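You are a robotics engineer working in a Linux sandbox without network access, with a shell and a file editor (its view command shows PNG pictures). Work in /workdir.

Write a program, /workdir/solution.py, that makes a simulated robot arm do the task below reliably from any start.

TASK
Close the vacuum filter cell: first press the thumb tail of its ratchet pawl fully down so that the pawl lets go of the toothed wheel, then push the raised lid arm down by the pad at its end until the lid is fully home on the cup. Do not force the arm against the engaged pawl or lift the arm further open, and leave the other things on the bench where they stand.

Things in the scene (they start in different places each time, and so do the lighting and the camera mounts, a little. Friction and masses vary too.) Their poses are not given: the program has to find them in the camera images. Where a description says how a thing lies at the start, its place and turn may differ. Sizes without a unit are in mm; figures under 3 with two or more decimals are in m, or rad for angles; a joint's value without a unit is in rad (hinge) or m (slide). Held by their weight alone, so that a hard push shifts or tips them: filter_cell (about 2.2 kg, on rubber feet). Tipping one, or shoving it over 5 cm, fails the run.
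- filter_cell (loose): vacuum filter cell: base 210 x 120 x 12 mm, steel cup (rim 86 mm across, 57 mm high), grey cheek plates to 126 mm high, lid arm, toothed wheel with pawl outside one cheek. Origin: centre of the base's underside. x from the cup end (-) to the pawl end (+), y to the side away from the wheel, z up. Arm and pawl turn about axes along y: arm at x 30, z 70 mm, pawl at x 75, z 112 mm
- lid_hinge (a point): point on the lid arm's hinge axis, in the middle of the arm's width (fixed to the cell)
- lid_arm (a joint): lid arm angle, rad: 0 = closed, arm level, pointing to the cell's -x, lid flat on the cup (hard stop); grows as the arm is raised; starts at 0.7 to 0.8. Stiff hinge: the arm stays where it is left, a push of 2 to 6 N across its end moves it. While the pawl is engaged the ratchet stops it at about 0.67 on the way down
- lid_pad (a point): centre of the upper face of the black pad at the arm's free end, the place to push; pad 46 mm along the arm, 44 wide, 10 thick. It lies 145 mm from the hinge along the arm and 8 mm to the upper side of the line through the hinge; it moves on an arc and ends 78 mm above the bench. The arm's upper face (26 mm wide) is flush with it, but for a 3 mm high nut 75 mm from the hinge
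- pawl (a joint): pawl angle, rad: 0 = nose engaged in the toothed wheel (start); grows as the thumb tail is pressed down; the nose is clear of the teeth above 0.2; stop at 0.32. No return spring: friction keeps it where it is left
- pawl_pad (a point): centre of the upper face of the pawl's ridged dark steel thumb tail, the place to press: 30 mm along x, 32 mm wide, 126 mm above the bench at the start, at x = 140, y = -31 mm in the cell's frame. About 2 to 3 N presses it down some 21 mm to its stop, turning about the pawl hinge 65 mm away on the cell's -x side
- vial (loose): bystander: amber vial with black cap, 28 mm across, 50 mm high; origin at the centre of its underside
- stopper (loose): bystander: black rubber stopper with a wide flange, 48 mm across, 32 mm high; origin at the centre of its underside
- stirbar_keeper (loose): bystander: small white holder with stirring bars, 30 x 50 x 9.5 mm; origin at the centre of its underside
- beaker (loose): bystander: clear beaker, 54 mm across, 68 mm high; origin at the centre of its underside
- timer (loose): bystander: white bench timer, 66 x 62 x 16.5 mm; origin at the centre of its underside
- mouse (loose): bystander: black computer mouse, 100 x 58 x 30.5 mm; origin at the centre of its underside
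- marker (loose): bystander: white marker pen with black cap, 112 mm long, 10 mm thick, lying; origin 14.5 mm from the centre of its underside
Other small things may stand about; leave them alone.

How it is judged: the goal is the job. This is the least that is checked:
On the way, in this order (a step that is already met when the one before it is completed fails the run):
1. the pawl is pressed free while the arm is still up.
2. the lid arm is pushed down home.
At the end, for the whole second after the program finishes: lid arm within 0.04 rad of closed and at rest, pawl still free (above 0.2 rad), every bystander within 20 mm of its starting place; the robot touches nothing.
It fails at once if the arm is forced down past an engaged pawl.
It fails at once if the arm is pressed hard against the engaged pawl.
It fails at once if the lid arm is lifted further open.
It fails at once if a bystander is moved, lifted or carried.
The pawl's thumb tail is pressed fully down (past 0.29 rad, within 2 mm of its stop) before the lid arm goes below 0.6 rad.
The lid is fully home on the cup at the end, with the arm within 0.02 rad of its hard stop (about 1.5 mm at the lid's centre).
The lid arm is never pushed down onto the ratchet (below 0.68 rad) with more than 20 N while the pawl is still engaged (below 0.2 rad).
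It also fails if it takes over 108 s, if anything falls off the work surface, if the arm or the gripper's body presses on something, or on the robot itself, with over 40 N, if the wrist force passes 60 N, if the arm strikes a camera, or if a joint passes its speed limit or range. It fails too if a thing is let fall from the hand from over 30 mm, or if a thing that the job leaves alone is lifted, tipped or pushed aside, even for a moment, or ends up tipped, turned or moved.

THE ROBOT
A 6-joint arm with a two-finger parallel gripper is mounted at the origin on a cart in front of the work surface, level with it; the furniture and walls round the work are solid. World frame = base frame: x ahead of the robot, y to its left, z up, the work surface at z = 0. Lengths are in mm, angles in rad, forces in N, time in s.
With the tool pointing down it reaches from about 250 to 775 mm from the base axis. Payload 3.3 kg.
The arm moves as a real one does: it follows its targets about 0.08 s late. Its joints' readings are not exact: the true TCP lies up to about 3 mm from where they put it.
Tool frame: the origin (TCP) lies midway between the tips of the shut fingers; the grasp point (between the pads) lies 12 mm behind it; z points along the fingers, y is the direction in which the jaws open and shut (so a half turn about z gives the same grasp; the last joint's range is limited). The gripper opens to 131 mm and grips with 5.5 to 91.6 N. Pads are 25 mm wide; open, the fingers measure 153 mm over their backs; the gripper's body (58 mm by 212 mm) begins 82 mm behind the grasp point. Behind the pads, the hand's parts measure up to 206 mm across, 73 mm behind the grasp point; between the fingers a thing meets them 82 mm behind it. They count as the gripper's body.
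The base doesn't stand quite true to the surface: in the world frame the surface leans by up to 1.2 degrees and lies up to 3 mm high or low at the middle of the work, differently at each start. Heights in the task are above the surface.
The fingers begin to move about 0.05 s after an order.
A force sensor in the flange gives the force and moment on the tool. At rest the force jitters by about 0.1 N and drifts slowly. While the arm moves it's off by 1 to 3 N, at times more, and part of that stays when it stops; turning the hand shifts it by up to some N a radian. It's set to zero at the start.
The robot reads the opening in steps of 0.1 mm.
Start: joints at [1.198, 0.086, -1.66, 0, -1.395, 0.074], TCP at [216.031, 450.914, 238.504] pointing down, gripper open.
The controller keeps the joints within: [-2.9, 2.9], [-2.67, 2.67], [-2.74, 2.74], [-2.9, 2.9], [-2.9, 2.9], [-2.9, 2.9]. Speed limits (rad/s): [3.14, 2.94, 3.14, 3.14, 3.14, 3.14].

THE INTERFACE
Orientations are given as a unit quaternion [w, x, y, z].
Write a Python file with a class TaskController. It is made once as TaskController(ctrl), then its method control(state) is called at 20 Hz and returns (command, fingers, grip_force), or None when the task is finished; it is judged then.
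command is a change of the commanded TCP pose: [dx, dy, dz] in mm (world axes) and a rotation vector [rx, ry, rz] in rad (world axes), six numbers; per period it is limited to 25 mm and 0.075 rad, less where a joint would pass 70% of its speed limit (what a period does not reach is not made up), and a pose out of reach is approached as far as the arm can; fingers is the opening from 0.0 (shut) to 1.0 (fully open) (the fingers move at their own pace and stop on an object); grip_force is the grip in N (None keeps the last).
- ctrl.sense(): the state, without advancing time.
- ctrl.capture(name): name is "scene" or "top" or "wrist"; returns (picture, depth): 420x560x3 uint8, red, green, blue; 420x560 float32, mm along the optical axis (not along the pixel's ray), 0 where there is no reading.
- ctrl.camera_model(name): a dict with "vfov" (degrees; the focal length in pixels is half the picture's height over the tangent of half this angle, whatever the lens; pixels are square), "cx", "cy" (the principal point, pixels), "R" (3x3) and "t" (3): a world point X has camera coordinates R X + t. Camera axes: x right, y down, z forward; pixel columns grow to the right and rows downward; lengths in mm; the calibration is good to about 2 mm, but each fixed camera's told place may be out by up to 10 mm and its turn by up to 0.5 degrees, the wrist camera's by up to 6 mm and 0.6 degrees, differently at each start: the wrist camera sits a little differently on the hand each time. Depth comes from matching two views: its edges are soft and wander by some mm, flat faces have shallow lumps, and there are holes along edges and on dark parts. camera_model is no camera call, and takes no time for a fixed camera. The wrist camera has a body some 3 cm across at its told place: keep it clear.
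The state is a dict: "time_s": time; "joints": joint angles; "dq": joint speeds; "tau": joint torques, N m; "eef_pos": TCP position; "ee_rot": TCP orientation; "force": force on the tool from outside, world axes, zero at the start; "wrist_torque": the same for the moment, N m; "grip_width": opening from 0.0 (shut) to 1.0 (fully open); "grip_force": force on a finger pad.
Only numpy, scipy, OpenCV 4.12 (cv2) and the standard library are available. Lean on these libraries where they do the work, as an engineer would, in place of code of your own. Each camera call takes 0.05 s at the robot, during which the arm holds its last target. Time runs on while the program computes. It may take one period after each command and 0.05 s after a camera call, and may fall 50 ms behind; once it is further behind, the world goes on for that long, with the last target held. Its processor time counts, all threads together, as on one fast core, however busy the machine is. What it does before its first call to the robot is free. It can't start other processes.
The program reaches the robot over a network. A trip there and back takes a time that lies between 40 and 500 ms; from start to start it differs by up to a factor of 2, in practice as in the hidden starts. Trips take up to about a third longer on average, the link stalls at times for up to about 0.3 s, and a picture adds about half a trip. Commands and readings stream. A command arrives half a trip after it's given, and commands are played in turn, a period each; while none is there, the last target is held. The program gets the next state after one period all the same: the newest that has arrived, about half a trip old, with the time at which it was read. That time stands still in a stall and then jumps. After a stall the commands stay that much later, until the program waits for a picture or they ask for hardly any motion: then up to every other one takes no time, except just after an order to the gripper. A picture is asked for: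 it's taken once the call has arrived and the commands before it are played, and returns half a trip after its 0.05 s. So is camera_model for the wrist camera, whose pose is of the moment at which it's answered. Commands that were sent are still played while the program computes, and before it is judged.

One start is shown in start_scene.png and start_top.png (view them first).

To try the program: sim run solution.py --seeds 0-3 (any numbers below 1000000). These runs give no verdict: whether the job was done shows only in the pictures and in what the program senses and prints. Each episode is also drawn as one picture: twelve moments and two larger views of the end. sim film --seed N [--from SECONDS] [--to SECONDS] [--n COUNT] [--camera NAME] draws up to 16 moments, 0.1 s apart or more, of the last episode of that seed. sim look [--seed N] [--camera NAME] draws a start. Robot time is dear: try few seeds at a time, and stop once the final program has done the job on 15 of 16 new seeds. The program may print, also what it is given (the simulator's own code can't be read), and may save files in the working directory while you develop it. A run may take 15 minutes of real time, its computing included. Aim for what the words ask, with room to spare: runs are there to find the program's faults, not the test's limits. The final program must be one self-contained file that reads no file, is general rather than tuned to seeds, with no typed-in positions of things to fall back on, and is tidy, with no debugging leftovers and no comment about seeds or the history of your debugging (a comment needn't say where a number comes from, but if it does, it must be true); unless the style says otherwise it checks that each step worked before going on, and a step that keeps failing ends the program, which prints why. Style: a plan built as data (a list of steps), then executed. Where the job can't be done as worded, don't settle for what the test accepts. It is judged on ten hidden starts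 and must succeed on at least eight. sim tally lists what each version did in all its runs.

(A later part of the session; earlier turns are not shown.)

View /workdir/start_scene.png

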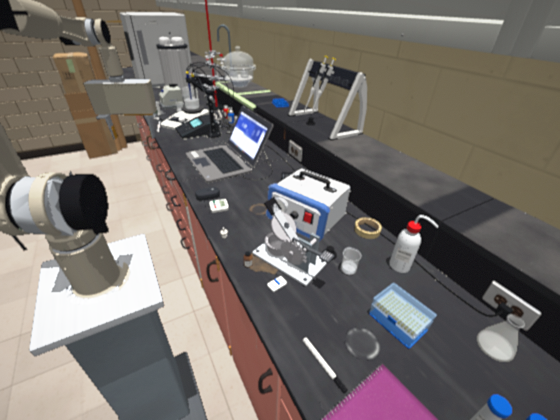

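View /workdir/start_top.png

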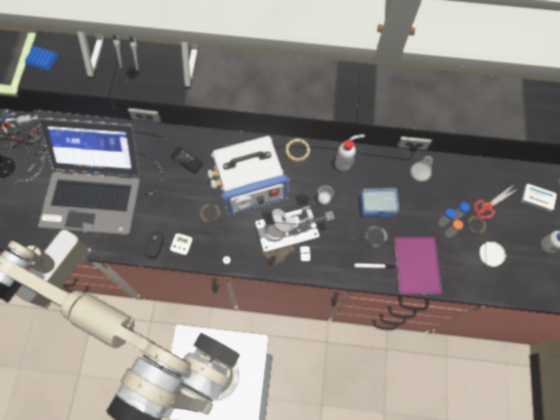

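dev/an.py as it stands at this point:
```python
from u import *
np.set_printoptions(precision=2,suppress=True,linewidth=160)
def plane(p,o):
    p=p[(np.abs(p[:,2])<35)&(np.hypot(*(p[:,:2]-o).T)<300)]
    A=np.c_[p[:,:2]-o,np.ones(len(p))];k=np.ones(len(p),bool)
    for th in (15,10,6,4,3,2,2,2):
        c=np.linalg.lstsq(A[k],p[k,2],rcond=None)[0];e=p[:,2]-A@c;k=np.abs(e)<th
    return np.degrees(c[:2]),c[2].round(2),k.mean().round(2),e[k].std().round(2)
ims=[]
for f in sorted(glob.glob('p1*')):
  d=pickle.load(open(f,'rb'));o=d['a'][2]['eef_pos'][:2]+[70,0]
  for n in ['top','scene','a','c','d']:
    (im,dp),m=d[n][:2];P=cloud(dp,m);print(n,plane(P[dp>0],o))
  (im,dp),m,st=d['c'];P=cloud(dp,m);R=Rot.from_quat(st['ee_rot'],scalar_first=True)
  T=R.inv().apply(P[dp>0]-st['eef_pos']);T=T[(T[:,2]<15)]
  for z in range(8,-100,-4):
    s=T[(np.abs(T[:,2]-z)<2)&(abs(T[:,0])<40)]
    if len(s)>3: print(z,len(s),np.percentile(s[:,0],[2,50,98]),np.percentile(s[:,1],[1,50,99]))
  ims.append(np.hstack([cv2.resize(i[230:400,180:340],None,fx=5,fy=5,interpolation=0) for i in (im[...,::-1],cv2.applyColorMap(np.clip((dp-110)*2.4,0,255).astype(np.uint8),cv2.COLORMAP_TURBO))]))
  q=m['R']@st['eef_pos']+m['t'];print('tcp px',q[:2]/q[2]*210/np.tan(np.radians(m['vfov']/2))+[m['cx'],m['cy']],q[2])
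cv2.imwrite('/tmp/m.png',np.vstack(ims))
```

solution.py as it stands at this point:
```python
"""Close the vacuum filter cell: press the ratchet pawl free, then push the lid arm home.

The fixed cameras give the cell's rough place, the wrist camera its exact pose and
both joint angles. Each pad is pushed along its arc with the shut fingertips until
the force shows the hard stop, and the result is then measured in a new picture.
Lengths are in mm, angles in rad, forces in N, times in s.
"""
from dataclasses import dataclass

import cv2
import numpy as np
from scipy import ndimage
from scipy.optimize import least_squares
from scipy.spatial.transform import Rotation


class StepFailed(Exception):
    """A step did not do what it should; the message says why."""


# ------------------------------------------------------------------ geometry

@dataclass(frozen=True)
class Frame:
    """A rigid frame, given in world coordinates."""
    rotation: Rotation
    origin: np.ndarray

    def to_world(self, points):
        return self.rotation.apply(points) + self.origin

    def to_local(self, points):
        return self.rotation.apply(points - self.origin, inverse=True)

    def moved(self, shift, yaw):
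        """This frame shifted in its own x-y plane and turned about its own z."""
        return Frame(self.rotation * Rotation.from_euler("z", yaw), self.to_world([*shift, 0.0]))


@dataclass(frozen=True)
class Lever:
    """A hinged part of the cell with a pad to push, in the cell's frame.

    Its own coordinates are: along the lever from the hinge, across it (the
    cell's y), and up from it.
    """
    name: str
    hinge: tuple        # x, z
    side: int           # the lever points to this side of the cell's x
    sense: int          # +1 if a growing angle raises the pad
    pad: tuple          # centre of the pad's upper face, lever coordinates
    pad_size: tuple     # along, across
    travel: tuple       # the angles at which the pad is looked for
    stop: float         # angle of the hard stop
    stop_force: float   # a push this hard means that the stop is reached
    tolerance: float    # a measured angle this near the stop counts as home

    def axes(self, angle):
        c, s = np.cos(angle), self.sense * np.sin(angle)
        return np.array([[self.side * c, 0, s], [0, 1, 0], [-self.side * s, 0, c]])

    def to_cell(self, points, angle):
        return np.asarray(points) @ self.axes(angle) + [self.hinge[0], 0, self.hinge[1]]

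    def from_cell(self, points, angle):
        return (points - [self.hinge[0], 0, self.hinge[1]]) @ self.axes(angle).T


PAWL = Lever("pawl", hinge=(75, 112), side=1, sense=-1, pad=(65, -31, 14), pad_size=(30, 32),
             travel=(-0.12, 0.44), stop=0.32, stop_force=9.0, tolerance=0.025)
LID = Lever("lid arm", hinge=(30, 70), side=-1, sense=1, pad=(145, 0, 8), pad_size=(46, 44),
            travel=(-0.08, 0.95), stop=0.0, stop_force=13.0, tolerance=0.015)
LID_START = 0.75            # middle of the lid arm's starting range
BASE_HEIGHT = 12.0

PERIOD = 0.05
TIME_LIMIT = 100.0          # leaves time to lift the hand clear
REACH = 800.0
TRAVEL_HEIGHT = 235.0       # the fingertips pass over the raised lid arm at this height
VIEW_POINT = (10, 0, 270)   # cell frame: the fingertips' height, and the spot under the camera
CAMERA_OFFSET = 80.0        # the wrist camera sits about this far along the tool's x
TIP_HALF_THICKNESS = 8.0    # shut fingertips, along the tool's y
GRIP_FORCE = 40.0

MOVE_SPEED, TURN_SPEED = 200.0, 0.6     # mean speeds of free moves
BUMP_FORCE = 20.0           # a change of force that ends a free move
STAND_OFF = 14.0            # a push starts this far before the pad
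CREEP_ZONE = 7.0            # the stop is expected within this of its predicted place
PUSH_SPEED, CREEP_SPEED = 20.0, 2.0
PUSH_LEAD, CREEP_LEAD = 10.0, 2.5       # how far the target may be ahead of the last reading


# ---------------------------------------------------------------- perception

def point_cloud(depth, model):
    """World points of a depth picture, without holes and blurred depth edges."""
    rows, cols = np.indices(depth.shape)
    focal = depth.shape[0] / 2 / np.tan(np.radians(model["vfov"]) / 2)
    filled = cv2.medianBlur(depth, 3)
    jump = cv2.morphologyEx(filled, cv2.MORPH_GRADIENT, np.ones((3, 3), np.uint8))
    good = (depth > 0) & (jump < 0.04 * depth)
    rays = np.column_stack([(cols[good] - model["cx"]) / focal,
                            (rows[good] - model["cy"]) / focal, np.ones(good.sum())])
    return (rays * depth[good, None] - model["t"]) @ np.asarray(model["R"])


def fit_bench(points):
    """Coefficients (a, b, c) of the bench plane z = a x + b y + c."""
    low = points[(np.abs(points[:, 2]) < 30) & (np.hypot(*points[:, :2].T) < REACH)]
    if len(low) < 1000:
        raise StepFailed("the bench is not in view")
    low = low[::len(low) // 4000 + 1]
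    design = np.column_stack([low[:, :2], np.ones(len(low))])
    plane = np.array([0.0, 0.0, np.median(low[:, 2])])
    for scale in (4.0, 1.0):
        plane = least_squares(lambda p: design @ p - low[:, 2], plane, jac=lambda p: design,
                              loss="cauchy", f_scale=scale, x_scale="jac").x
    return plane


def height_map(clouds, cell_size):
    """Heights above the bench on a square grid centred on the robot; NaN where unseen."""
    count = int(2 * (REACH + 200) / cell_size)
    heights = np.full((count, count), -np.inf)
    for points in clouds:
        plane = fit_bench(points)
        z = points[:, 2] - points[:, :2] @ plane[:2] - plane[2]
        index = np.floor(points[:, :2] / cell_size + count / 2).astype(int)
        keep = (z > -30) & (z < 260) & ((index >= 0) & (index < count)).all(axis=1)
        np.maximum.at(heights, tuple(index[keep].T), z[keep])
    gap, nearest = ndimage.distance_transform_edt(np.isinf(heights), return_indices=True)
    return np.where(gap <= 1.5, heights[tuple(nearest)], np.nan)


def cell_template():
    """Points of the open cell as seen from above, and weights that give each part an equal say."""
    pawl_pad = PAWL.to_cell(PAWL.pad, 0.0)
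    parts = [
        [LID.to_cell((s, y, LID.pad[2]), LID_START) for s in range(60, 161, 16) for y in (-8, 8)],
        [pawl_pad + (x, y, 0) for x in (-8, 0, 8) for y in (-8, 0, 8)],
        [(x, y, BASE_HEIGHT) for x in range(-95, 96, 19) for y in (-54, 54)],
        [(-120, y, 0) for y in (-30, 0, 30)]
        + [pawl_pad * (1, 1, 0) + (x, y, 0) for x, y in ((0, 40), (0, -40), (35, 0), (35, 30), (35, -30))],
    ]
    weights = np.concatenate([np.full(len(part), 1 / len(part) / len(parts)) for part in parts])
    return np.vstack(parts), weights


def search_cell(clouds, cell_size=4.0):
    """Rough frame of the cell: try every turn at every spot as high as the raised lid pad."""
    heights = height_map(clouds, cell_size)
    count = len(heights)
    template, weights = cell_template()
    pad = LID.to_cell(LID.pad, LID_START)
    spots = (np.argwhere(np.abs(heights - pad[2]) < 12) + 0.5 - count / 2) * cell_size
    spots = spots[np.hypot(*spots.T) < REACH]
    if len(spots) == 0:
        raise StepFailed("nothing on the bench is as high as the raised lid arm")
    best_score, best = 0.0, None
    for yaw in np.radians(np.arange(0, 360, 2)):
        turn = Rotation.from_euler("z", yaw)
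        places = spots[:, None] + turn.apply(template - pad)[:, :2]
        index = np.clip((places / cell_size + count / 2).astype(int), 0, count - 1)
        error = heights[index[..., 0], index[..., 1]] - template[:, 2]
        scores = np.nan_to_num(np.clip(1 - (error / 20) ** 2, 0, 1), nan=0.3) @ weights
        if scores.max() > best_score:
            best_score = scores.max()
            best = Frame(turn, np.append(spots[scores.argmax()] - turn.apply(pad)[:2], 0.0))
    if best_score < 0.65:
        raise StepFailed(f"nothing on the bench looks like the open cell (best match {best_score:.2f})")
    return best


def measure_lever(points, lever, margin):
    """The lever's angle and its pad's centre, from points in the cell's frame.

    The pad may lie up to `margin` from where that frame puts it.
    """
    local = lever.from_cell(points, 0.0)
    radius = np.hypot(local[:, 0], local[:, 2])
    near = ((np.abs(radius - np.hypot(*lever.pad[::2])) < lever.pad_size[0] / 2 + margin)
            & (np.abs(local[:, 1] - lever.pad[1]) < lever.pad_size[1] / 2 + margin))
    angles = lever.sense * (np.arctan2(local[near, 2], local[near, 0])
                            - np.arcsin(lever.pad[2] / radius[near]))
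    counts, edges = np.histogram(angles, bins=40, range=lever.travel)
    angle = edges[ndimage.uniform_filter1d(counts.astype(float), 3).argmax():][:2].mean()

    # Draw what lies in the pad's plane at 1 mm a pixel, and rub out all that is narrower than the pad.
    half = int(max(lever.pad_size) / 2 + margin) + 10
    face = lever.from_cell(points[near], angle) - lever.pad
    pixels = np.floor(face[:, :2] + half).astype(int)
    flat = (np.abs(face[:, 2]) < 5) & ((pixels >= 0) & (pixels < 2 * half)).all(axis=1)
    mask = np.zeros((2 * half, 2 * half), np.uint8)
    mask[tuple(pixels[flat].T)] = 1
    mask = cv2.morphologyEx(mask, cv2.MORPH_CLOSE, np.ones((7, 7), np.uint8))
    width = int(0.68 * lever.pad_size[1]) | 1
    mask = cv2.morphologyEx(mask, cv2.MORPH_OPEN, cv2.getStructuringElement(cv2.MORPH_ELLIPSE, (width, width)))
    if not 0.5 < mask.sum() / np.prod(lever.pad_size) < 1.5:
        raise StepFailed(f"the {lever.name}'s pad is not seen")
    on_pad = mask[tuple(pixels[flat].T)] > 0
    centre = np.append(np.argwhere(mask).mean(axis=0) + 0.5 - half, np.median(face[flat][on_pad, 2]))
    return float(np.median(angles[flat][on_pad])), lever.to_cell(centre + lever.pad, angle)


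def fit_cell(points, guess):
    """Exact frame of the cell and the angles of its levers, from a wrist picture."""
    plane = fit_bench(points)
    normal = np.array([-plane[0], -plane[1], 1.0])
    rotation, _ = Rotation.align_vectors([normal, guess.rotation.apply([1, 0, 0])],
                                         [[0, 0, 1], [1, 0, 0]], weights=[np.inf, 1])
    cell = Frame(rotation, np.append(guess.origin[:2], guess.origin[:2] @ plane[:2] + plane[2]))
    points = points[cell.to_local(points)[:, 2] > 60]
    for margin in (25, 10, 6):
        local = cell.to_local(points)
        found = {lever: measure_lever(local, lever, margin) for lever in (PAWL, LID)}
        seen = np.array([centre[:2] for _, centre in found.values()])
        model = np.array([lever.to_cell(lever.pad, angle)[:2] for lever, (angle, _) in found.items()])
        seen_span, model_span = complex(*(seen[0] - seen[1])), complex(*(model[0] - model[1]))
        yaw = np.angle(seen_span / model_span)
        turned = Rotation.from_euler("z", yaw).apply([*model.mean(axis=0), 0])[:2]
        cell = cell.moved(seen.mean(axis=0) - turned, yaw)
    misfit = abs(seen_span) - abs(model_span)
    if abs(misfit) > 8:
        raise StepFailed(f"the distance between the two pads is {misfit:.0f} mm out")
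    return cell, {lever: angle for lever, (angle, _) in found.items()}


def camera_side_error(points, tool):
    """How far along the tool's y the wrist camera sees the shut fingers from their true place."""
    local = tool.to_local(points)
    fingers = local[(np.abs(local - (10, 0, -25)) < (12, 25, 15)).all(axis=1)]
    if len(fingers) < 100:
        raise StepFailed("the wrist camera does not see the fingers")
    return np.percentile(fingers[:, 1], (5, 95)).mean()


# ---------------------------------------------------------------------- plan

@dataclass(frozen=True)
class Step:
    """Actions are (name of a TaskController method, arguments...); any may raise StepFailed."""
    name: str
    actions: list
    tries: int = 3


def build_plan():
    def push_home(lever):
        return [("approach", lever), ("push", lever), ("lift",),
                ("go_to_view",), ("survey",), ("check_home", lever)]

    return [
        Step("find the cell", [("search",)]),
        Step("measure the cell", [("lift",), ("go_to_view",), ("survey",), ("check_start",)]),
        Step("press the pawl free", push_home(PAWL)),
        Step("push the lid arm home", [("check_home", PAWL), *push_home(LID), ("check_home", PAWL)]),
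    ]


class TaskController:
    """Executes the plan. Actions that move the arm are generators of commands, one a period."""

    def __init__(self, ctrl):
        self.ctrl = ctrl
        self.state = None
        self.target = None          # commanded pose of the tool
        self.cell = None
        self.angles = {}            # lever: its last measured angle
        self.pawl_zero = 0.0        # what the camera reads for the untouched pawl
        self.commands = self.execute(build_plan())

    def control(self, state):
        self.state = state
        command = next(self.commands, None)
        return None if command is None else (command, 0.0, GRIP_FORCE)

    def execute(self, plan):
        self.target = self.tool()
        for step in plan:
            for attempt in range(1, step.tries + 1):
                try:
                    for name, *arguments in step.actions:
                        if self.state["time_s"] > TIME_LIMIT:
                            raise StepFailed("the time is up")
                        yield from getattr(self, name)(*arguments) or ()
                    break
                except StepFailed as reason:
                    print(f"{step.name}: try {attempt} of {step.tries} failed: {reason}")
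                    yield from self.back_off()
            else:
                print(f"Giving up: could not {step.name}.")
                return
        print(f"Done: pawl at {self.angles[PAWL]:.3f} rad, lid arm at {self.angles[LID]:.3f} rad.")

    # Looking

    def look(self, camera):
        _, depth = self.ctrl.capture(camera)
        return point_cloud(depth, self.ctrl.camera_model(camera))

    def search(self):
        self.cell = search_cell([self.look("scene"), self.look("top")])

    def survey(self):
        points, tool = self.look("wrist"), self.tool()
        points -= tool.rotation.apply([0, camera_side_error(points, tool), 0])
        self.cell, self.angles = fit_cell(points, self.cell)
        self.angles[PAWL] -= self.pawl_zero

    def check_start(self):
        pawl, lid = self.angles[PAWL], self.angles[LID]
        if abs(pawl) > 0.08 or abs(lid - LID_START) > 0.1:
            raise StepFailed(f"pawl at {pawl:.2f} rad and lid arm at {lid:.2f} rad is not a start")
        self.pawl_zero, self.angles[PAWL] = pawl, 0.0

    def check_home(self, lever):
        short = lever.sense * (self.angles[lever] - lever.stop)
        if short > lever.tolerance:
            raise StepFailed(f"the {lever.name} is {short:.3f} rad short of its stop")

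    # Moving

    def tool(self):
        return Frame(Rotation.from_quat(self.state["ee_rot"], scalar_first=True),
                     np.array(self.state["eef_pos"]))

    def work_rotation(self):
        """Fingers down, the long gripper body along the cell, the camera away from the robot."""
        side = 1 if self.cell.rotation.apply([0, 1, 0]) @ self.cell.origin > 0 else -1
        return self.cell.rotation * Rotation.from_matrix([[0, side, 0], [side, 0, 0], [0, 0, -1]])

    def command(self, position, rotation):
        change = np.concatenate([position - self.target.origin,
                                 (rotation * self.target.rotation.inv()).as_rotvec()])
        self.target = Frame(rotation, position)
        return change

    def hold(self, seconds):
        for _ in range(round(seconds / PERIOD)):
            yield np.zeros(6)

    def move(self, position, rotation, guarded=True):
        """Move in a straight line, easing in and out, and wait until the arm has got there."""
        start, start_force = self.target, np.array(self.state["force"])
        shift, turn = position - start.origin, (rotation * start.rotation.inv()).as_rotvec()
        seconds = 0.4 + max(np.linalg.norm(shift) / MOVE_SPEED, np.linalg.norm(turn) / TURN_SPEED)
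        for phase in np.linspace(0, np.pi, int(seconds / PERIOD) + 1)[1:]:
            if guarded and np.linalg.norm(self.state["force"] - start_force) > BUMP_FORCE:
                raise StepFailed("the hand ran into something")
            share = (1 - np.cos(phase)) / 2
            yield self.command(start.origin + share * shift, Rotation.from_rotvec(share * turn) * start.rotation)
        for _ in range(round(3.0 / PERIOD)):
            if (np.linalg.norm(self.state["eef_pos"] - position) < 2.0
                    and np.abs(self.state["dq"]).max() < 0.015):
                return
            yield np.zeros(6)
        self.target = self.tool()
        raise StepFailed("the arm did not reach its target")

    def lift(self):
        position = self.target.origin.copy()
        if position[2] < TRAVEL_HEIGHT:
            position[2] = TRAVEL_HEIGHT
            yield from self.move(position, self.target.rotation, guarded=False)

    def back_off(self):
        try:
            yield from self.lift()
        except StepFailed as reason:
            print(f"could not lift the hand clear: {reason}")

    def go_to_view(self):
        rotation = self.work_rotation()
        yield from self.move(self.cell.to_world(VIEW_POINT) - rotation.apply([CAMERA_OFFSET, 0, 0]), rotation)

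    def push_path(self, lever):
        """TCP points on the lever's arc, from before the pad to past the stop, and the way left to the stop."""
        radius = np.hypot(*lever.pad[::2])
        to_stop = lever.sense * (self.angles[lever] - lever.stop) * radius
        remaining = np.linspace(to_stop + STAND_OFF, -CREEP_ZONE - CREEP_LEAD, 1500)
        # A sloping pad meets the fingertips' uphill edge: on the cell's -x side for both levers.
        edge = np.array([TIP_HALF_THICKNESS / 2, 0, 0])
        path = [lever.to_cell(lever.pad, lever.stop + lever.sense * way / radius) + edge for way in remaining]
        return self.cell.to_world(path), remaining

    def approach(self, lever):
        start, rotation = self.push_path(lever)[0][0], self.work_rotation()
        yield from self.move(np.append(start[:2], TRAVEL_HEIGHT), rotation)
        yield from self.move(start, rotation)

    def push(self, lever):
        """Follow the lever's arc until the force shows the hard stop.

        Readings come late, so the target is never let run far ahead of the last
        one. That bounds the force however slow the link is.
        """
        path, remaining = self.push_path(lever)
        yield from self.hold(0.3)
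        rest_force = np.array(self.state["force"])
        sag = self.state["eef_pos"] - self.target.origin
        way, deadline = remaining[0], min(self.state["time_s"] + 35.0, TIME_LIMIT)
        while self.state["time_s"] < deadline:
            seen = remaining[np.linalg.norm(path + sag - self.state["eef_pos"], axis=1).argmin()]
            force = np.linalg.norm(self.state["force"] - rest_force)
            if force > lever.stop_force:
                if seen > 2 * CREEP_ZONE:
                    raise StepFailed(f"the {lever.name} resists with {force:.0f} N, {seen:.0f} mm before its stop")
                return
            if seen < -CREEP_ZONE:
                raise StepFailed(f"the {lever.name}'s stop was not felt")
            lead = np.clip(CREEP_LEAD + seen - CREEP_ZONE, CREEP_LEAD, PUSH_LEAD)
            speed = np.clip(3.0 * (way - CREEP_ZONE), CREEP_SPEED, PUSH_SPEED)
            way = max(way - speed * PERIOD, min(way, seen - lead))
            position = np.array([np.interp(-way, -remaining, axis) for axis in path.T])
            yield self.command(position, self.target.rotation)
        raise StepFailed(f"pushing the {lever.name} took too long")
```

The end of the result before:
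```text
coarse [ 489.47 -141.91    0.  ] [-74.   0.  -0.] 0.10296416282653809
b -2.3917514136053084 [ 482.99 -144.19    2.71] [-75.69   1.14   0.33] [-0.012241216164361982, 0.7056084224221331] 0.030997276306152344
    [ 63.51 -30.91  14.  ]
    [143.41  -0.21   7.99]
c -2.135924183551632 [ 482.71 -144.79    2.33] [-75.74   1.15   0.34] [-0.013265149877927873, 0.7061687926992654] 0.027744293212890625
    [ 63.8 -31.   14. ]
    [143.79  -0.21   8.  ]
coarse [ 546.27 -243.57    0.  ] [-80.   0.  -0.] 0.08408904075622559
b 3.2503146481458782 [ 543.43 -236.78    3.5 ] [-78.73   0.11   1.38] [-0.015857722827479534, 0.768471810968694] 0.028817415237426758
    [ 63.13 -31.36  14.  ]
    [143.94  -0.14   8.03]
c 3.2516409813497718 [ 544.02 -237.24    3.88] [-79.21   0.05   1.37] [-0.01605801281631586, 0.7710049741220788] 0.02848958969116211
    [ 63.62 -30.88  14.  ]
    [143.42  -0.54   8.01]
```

```bash
cd /workdir; cat > dev/wrap.py <<'E'


import pickle
_Base = TaskController
class TaskController(_Base):
    def __init__(s, ctrl):
        s.log=[]; s.pics=[]; s.phase=''
        cap=ctrl.capture
        super().__init__(ctrl)
    def look(s, camera):
        im,dp=s.ctrl.capture(camera); m=s.ctrl.camera_model(camera)
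        s.pics.append((camera,im,dp,m,s.state))
        return point_cloud(dp,m)
    def search(s):
        super().search(); s.key='%d_%d'%tuple(s.cell.origin[:2]); print('key',s.key)
    def survey(s):
        super().survey()
        print('survey t=%.1f'%s.state['time_s'],s.cell.origin.round(1),s.cell.rotation.as_euler('zyx',degrees=True).round(2),np.round(list(s.angles.values()),3))
    def push(s, lever):
        s.phase=lever.name; t0=s.state['time_s']; s.paths=getattr(s,'paths',{}); s.paths[lever.name]=s.push_path(lever)
        path,rem=s.paths[lever.name]; f0=s.state['force'].copy(); i0=len(s.log)
        try: yield from super().push(lever)
        finally:
            print(lever.name,'t %.1f-%.1f'%(t0,s.state['time_s']),'left %.1f'%rem[np.linalg.norm(path-s.state['eef_pos'],axis=1).argmin()],'F',(s.state['force']-f0).round(1))
            s.phase=''
    def control(s, st):
        r=super().control(st)
        s.log.append((st['time_s'],s.phase,st['eef_pos'],s.target.origin,st['force'],st['joints']))
        if r is None:
            pickle.dump(dict(log=s.log,pics=s.pics,paths=getattr(s,'paths',{})),open('/workdir/dev/r_%s.pkl'%getattr(s,'key','x'),'wb'))
        return r
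E
cat solution.py dev/wrap.py > dev/logged.py; sim run dev/logged.py --seeds 0-1
cat > dev/plot.py <<'E'
import sys,pickle,numpy as np,cv2
rows=[]
for f in sys.argv[1:]:
    d=pickle.load(open(f,'rb'));L=d['log']
    ph=np.array([l[1] for l in L]);t=np.array([l[0] for l in L]);p=np.array([l[2] for l in L]);c=np.array([l[3] for l in L]);F=np.array([l[4] for l in L])
    row=[]
    for n in ('pawl','lid arm'):
        i=np.where(ph==n)[0];im=np.full((420,900,3),255,np.uint8)
        if len(i):
            i=np.arange(i[0],min(i[-1]+40,len(L)));path,rem=d['paths'][n]
            x=(i-i[0])/len(i)*880+10
            def pl(y,col):cv2.polylines(im,[np.c_[x,320-y*10].astype(np.int32)],False,col,1,cv2.LINE_AA)
            for g in range(-10,31,5): pl(np.full(len(i),g),(220,220,220));cv2.putText(im,str(g),(0,320-g*10),0,.4,(0,0,0))
            dF=F[i]-F[i[5]]
            pl(dF[:,2],(0,0,255));pl(np.hypot(dF[:,0],dF[:,1]),(0,160,255))
            w=lambda q:np.array([rem[np.linalg.norm(path-a,axis=1).argmin()] for a in q])
            k=1 if n=='pawl' else 1
            pl(np.clip(w(p[i]),-10,31),(255,0,0));pl(np.clip(w(c[i]),-10,31),(0,160,0))
            cv2.putText(im,'%s %s %.1fs'%(f,n,len(i)/20),(400,15),0,.5,(0,0,0))
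        row.append(im)
    rows.append(np.hstack(row))
cv2.imwrite('/tmp/m.png',np.vstack(rows))
E
python3 dev/plot.py dev/r_*.pkl
```

View /tmp/m.png

```text
seed 0: ran (53.63 s, 0.28 s of it while the program computed)
  peaks (forces smoothed over 0.04 s; joint_speed as a share of its limit): {'wrist_N': 15.33, 'joint_speed': 0.26}
  printed:
    key 546_-243
    survey t=6.6 [ 543.  -234.3    3.2] [-79.14   0.14   1.39] [-0.017  0.768]
    pawl t 11.8-19.1 left 1.1 F [-0.9 -0.3  9.5]
    survey t=22.9 [ 542.3 -233.8    3.6] [-79.14   0.17   1.38] [0.324 0.773]
    lid arm t 27.9-46.7 left -4.1 F [-3.6  1.2 12.9]
    survey t=50.5 [ 542.6 -234.7    3.2] [-79.02   0.14   1.36] [0.324 0.004]
    Done: pawl at 0.324 rad, lid arm at 0.004 rad.
seed 1: ran (47.88 s, 0.28 s of it while the program computed)
  peaks (forces smoothed over 0.04 s; joint_speed as a share of its limit): {'wrist_N': 19.19, 'joint_speed': 0.26}
  printed:
    key 489_-141
    survey t=5.7 [ 484.  -147.2    2.7] [-75.89   1.1    0.34] [-0.011  0.702]
    pawl t 10.4-18.1 left -0.2 F [-0.2  1.   9. ]
    survey t=21.7 [ 483.6 -147.2    2. ] [-75.66   1.23   0.38] [0.327 0.701]
    lid arm t 26.1-41.1 left -2.5 F [-3.5  1.7 12.5]
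    survey t=44.9 [ 483.5 -147.6    2.6] [-75.66   1.15   0.33] [0.325 0.003]
    Done: pawl at 0.325 rad, lid arm at 0.003 rad.
seed 0 drawn, picture: /workdir/pics/film_6_0.png
seed 1 drawn, picture: /workdir/pics/film_6_1.png
2 run
```

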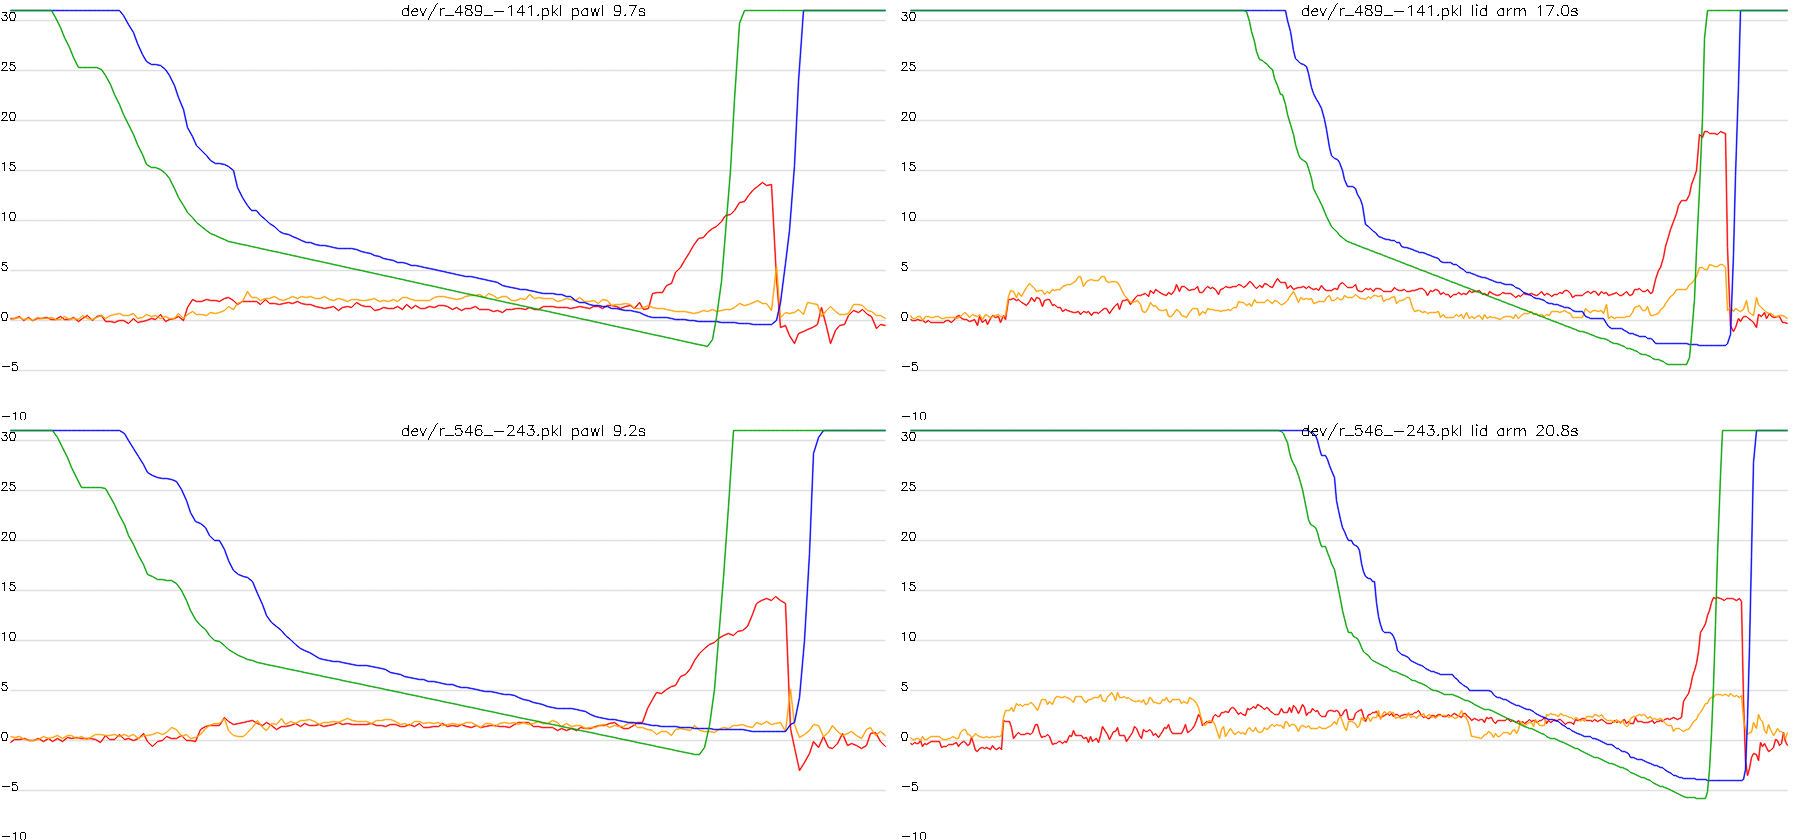

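View /workdir/pics/film_6_1.png

```bash
cd /workdir; sim film --seed 1 --from 11 --to 42 --n 12 --camera wrist
```

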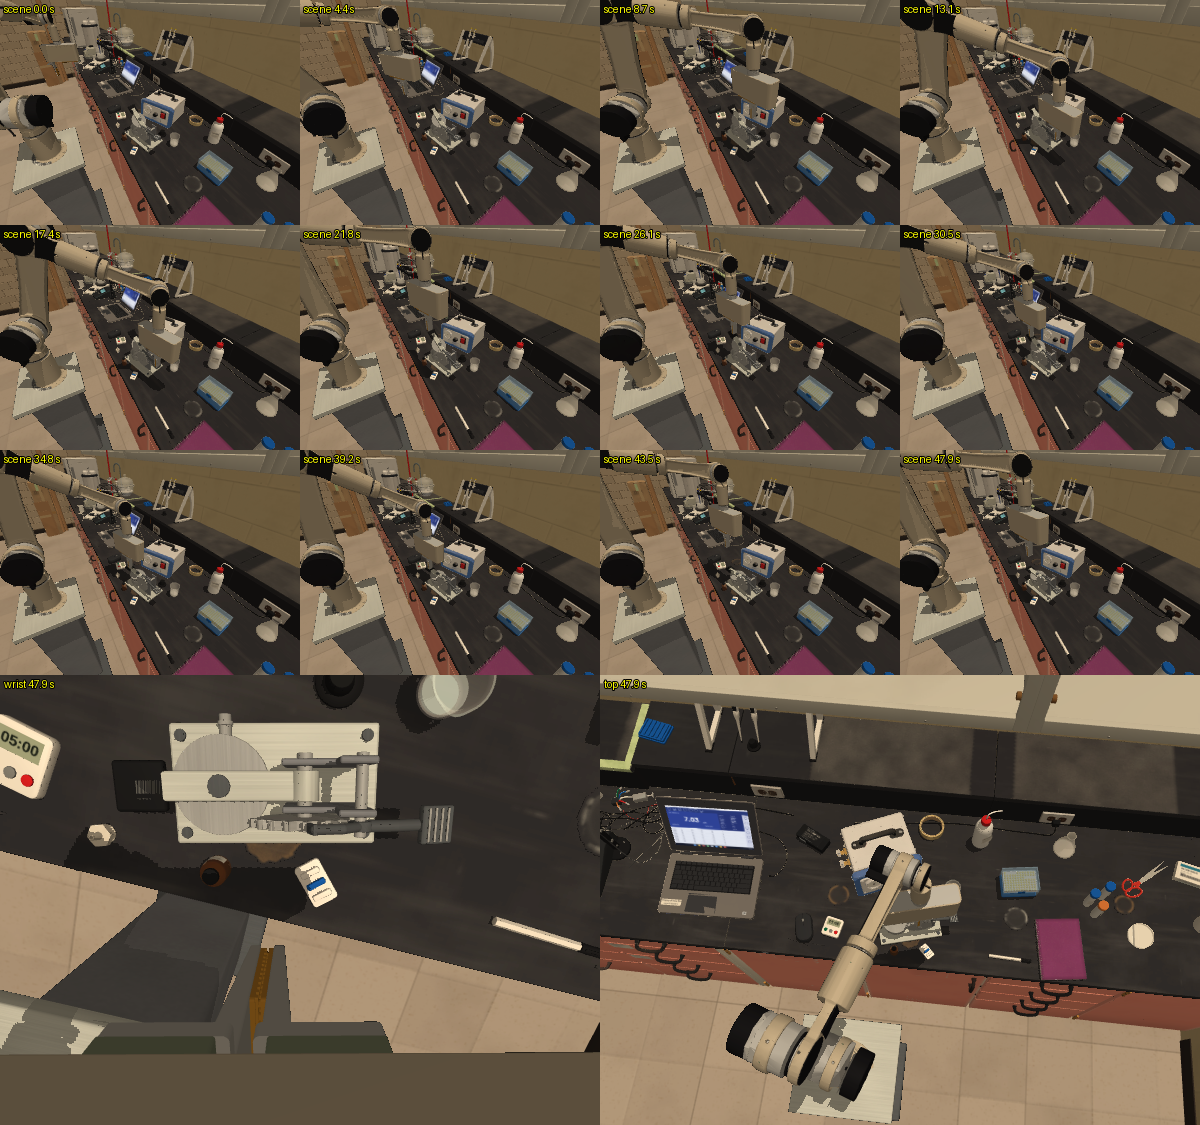

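```text
picture: /workdir/pics/part_0_1.png
```

View /workdir/pics/part_0_1.png

```bash
cd /workdir; for s in $(seq 10 33); do sim look --seed $s --camera top; done | awk '{print $2}' > /tmp/l.txt; python3 -c "
import cv2,numpy as np
im=[cv2.imread(l.strip()) for l in open('/tmp/l.txt')]
c=[cv2.resize(i[130:290,200:380],None,fx=1.75,fy=1.75,interpolation=cv2.INTER_CUBIC) for i in im]
cv2.imwrite('/tmp/m.png',np.vstack([np.hstack(c[k:k+6]) for k in range(0,24,6)]))"
```

View /tmp/m.png

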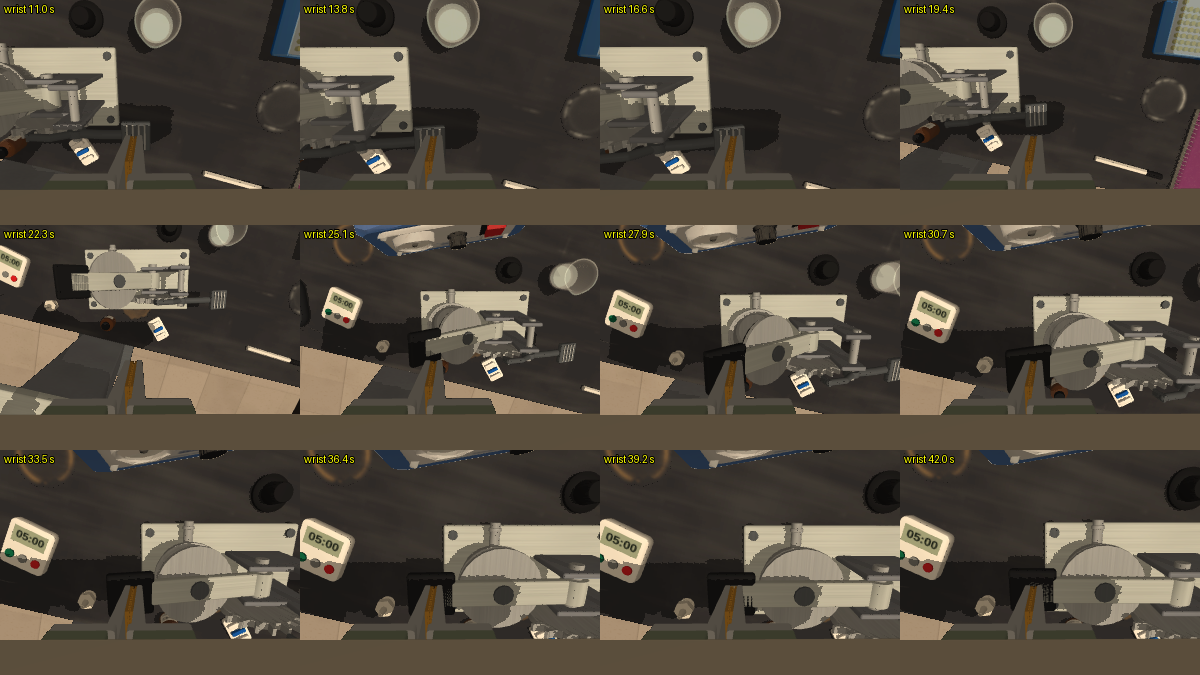

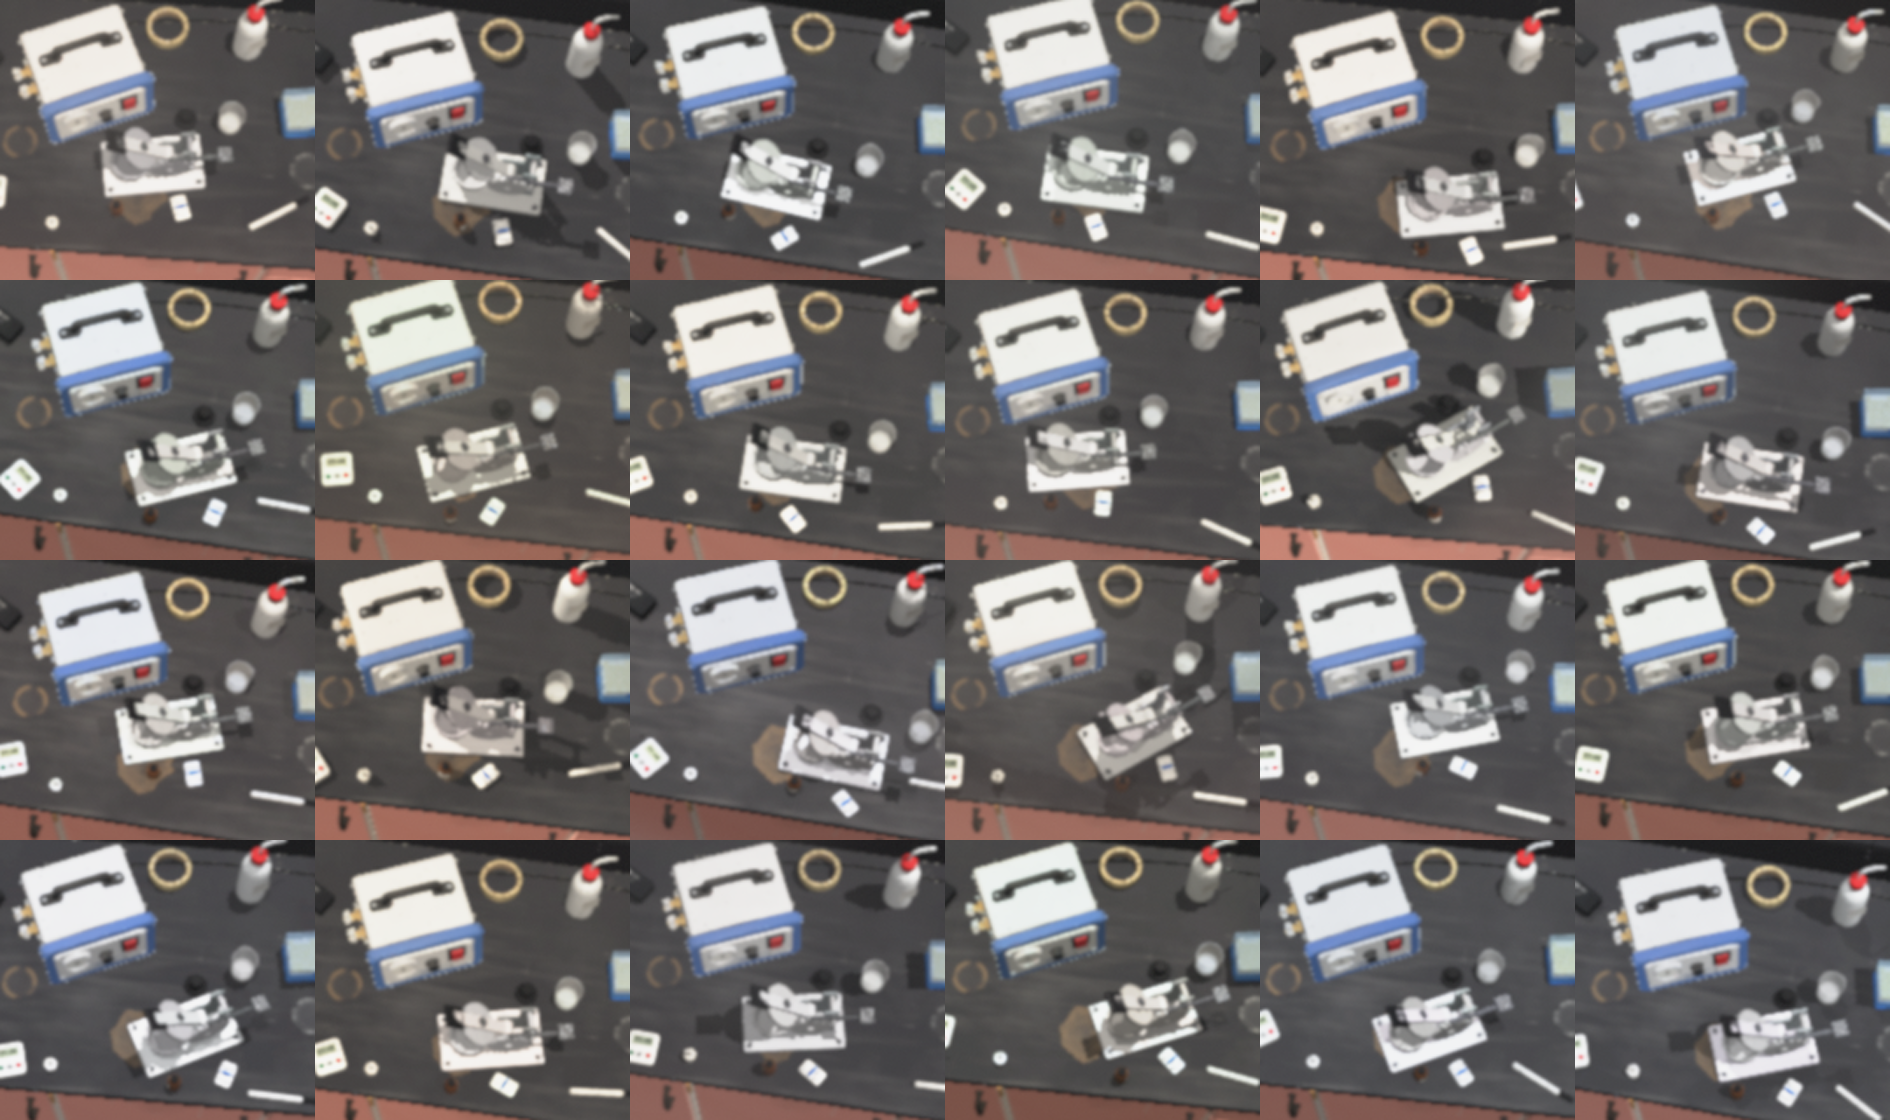

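```bash
cd /workdir; python3 - <<'E'
s=open('solution.py').read()
def r(a,b):
    global s
    assert s.count(a)==1,a
    s=s.replace(a,b)
r("stop_force=13.0","stop_force=14.0")
r("TIME_LIMIT = 100.0          #","TIME_LIMIT = 98.0           #")
r("""CREEP_ZONE = 7.0            # the stop is expected within this of its predicted place
""","""CREEP_ZONE = 8.0            # it slows to a creep this far before the predicted stop
OVERRUN = 13.0              # and gives up this far past it
""")
r("PUSH_LEAD, CREEP_LEAD = 10.0, 2.5 ","PUSH_LEAD, CREEP_LEAD = 10.0, 4.0 ")
r("-CREEP_ZONE - CREEP_LEAD, 1500","-OVERRUN - CREEP_LEAD, 1500")
r("if seen < -CREEP_ZONE:","if seen < -OVERRUN:")
r("""        # A sloping pad meets the fingertips' uphill edge: on the cell's -x side for both levers.
        edge = np.array([TIP_HALF_THICKNESS / 2, 0, 0])
        path = [lever.to_cell(lever.pad, lever.stop + lever.sense * way / radius) + edge for way in remaining]
        return self.cell.to_world(path), remaining
""","""        path = np.array([lever.to_cell(lever.pad, lever.stop + lever.sense * way / radius)
                         for way in remaining])
        return self.cell.to_world(path + (TIP_SHIFT, 0, 0)), remaining
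""")
r("TIP_HALF_THICKNESS = 8.0    # shut fingertips, along the tool's y\n","TIP_SHIFT = 4.0             # along the cell's x: the sloping pads meet the fingertips' -x edge\n")
open('solution.py','w').write(s)
E
rm dev/r_*; cat solution.py dev/wrap.py > dev/logged.py; for s in 12 15 20 24; do sim run dev/logged.py --seeds $s; done; python3 dev/plot.py dev/r_*.pkl
```

View /tmp/m.png

```text
seed 12: ran (81.66 s, 0.34 s of it while the program computed)
  peaks (forces smoothed over 0.04 s; joint_speed as a share of its limit): {'wrist_N': 25.1, 'joint_speed': 0.26}
  printed:
    key 502_-168
    survey t=6.0 [ 505.8 -164.4    6.5] [-9.574e+01 -7.500e-01 -2.000e-02] [-0.009  0.725]
    pawl t 11.0-21.1 left -3.3 F [-3.  -1.3  9.5]
    survey t=24.8 [ 504.7 -163.8    5.6] [-9.52e+01 -6.50e-01  2.00e-02] [0.329 0.727]
    lid arm t 29.4-47.7 left -5.8 F [-3.4  4.3 14. ]
    push the lid arm home: try 1 of 3 failed: the distance between the two pads is -8 mm out
    lid arm t 56.1-74.5 left -5.8 F [-4.2  1.6 14.8]
    survey t=78.4 [ 504.5 -164.2    5.9] [-9.527e+01 -6.700e-01  2.000e-02] [0.327 0.003]
    Done: pawl at 0.327 rad, lid arm at 0.003 rad.
seed 12 drawn, picture: /workdir/pics/film_7_12.png
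1 run
seed 15: ran (47.27 s, 0.26 s of it while the program computed)
  peaks (forces smoothed over 0.04 s; joint_speed as a share of its limit): {'wrist_N': 21.12, 'joint_speed': 0.25}
  printed:
    key 544_-183
    survey t=5.7 [ 540.2 -179.6   -0. ] [-66.39   0.32   1.2 ] [-0.015  0.747]
    pawl t 10.0-18.7 left -1.5 F [-2.  -2.8  8.6]
    survey t=22.0 [ 539.5 -179.3   -0.8] [-66.19   0.36   1.16] [0.326 0.751]
    lid arm t 25.8-41.1 left -4.2 F [-3.3  4.  14.5]
    survey t=44.7 [ 5.397e+02 -1.796e+02 -4.000e-01] [-66.61   0.37   1.16] [0.325 0.005]
    Done: pawl at 0.325 rad, lid arm at 0.005 rad.
seed 15 drawn, picture: /workdir/pics/film_8_15.png
1 run
seed 20: ran (45.39 s, 0.27 s of it while the program computed)
  peaks (forces smoothed over 0.04 s; joint_speed as a share of its limit): {'wrist_N': 24.7, 'joint_speed': 0.27}
  printed:
    key 517_-248
    survey t=6.1 [ 517.2 -242.2    4.8] [-55.77  -0.32  -0.47] [-0.014  0.733]
    pawl t 10.1-18.2 left -0.9 F [ 0.1  0.  10.2]
    survey t=21.4 [ 516.6 -241.6    4.2] [-55.92  -0.32  -0.48] [0.321 0.739]
    lid arm t 25.3-39.5 left -3.2 F [-4.8  4.6 12.6]
    survey t=42.9 [ 517.  -242.     4.8] [-55.91  -0.33  -0.46] [0.323 0.003]
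    Done: pawl at 0.323 rad, lid arm at 0.003 rad.
seed 20 drawn, picture: /workdir/pics/film_9_20.png
1 run
seed 24: ran (49.77 s, 0.28 s of it while the program computed)
  peaks (forces smoothed over 0.04 s; joint_speed as a share of its limit): {'wrist_N': 24.72, 'joint_speed': 0.28}
  printed:
    key 486_-264
    survey t=6.5 [ 491.8 -264.    -3.7] [-93.55  -0.92   1.46] [-0.012  0.747]
    pawl t 11.6-18.4 left 3.5 F [-0.7  2.9  8.6]
    survey t=22.3 [ 492.7 -263.1   -4.1] [-93.72  -0.92   1.49] [0.324 0.751]
    lid arm t 27.0-42.7 left 0.5 F [-3.8  0.2 14.7]
    survey t=46.6 [ 494.  -263.    -3.3] [-93.48  -1.01   1.45] [0.323 0.004]
    Done: pawl at 0.323 rad, lid arm at 0.004 rad.
seed 24 drawn, picture: /workdir/pics/film_10_24.png
1 run
```

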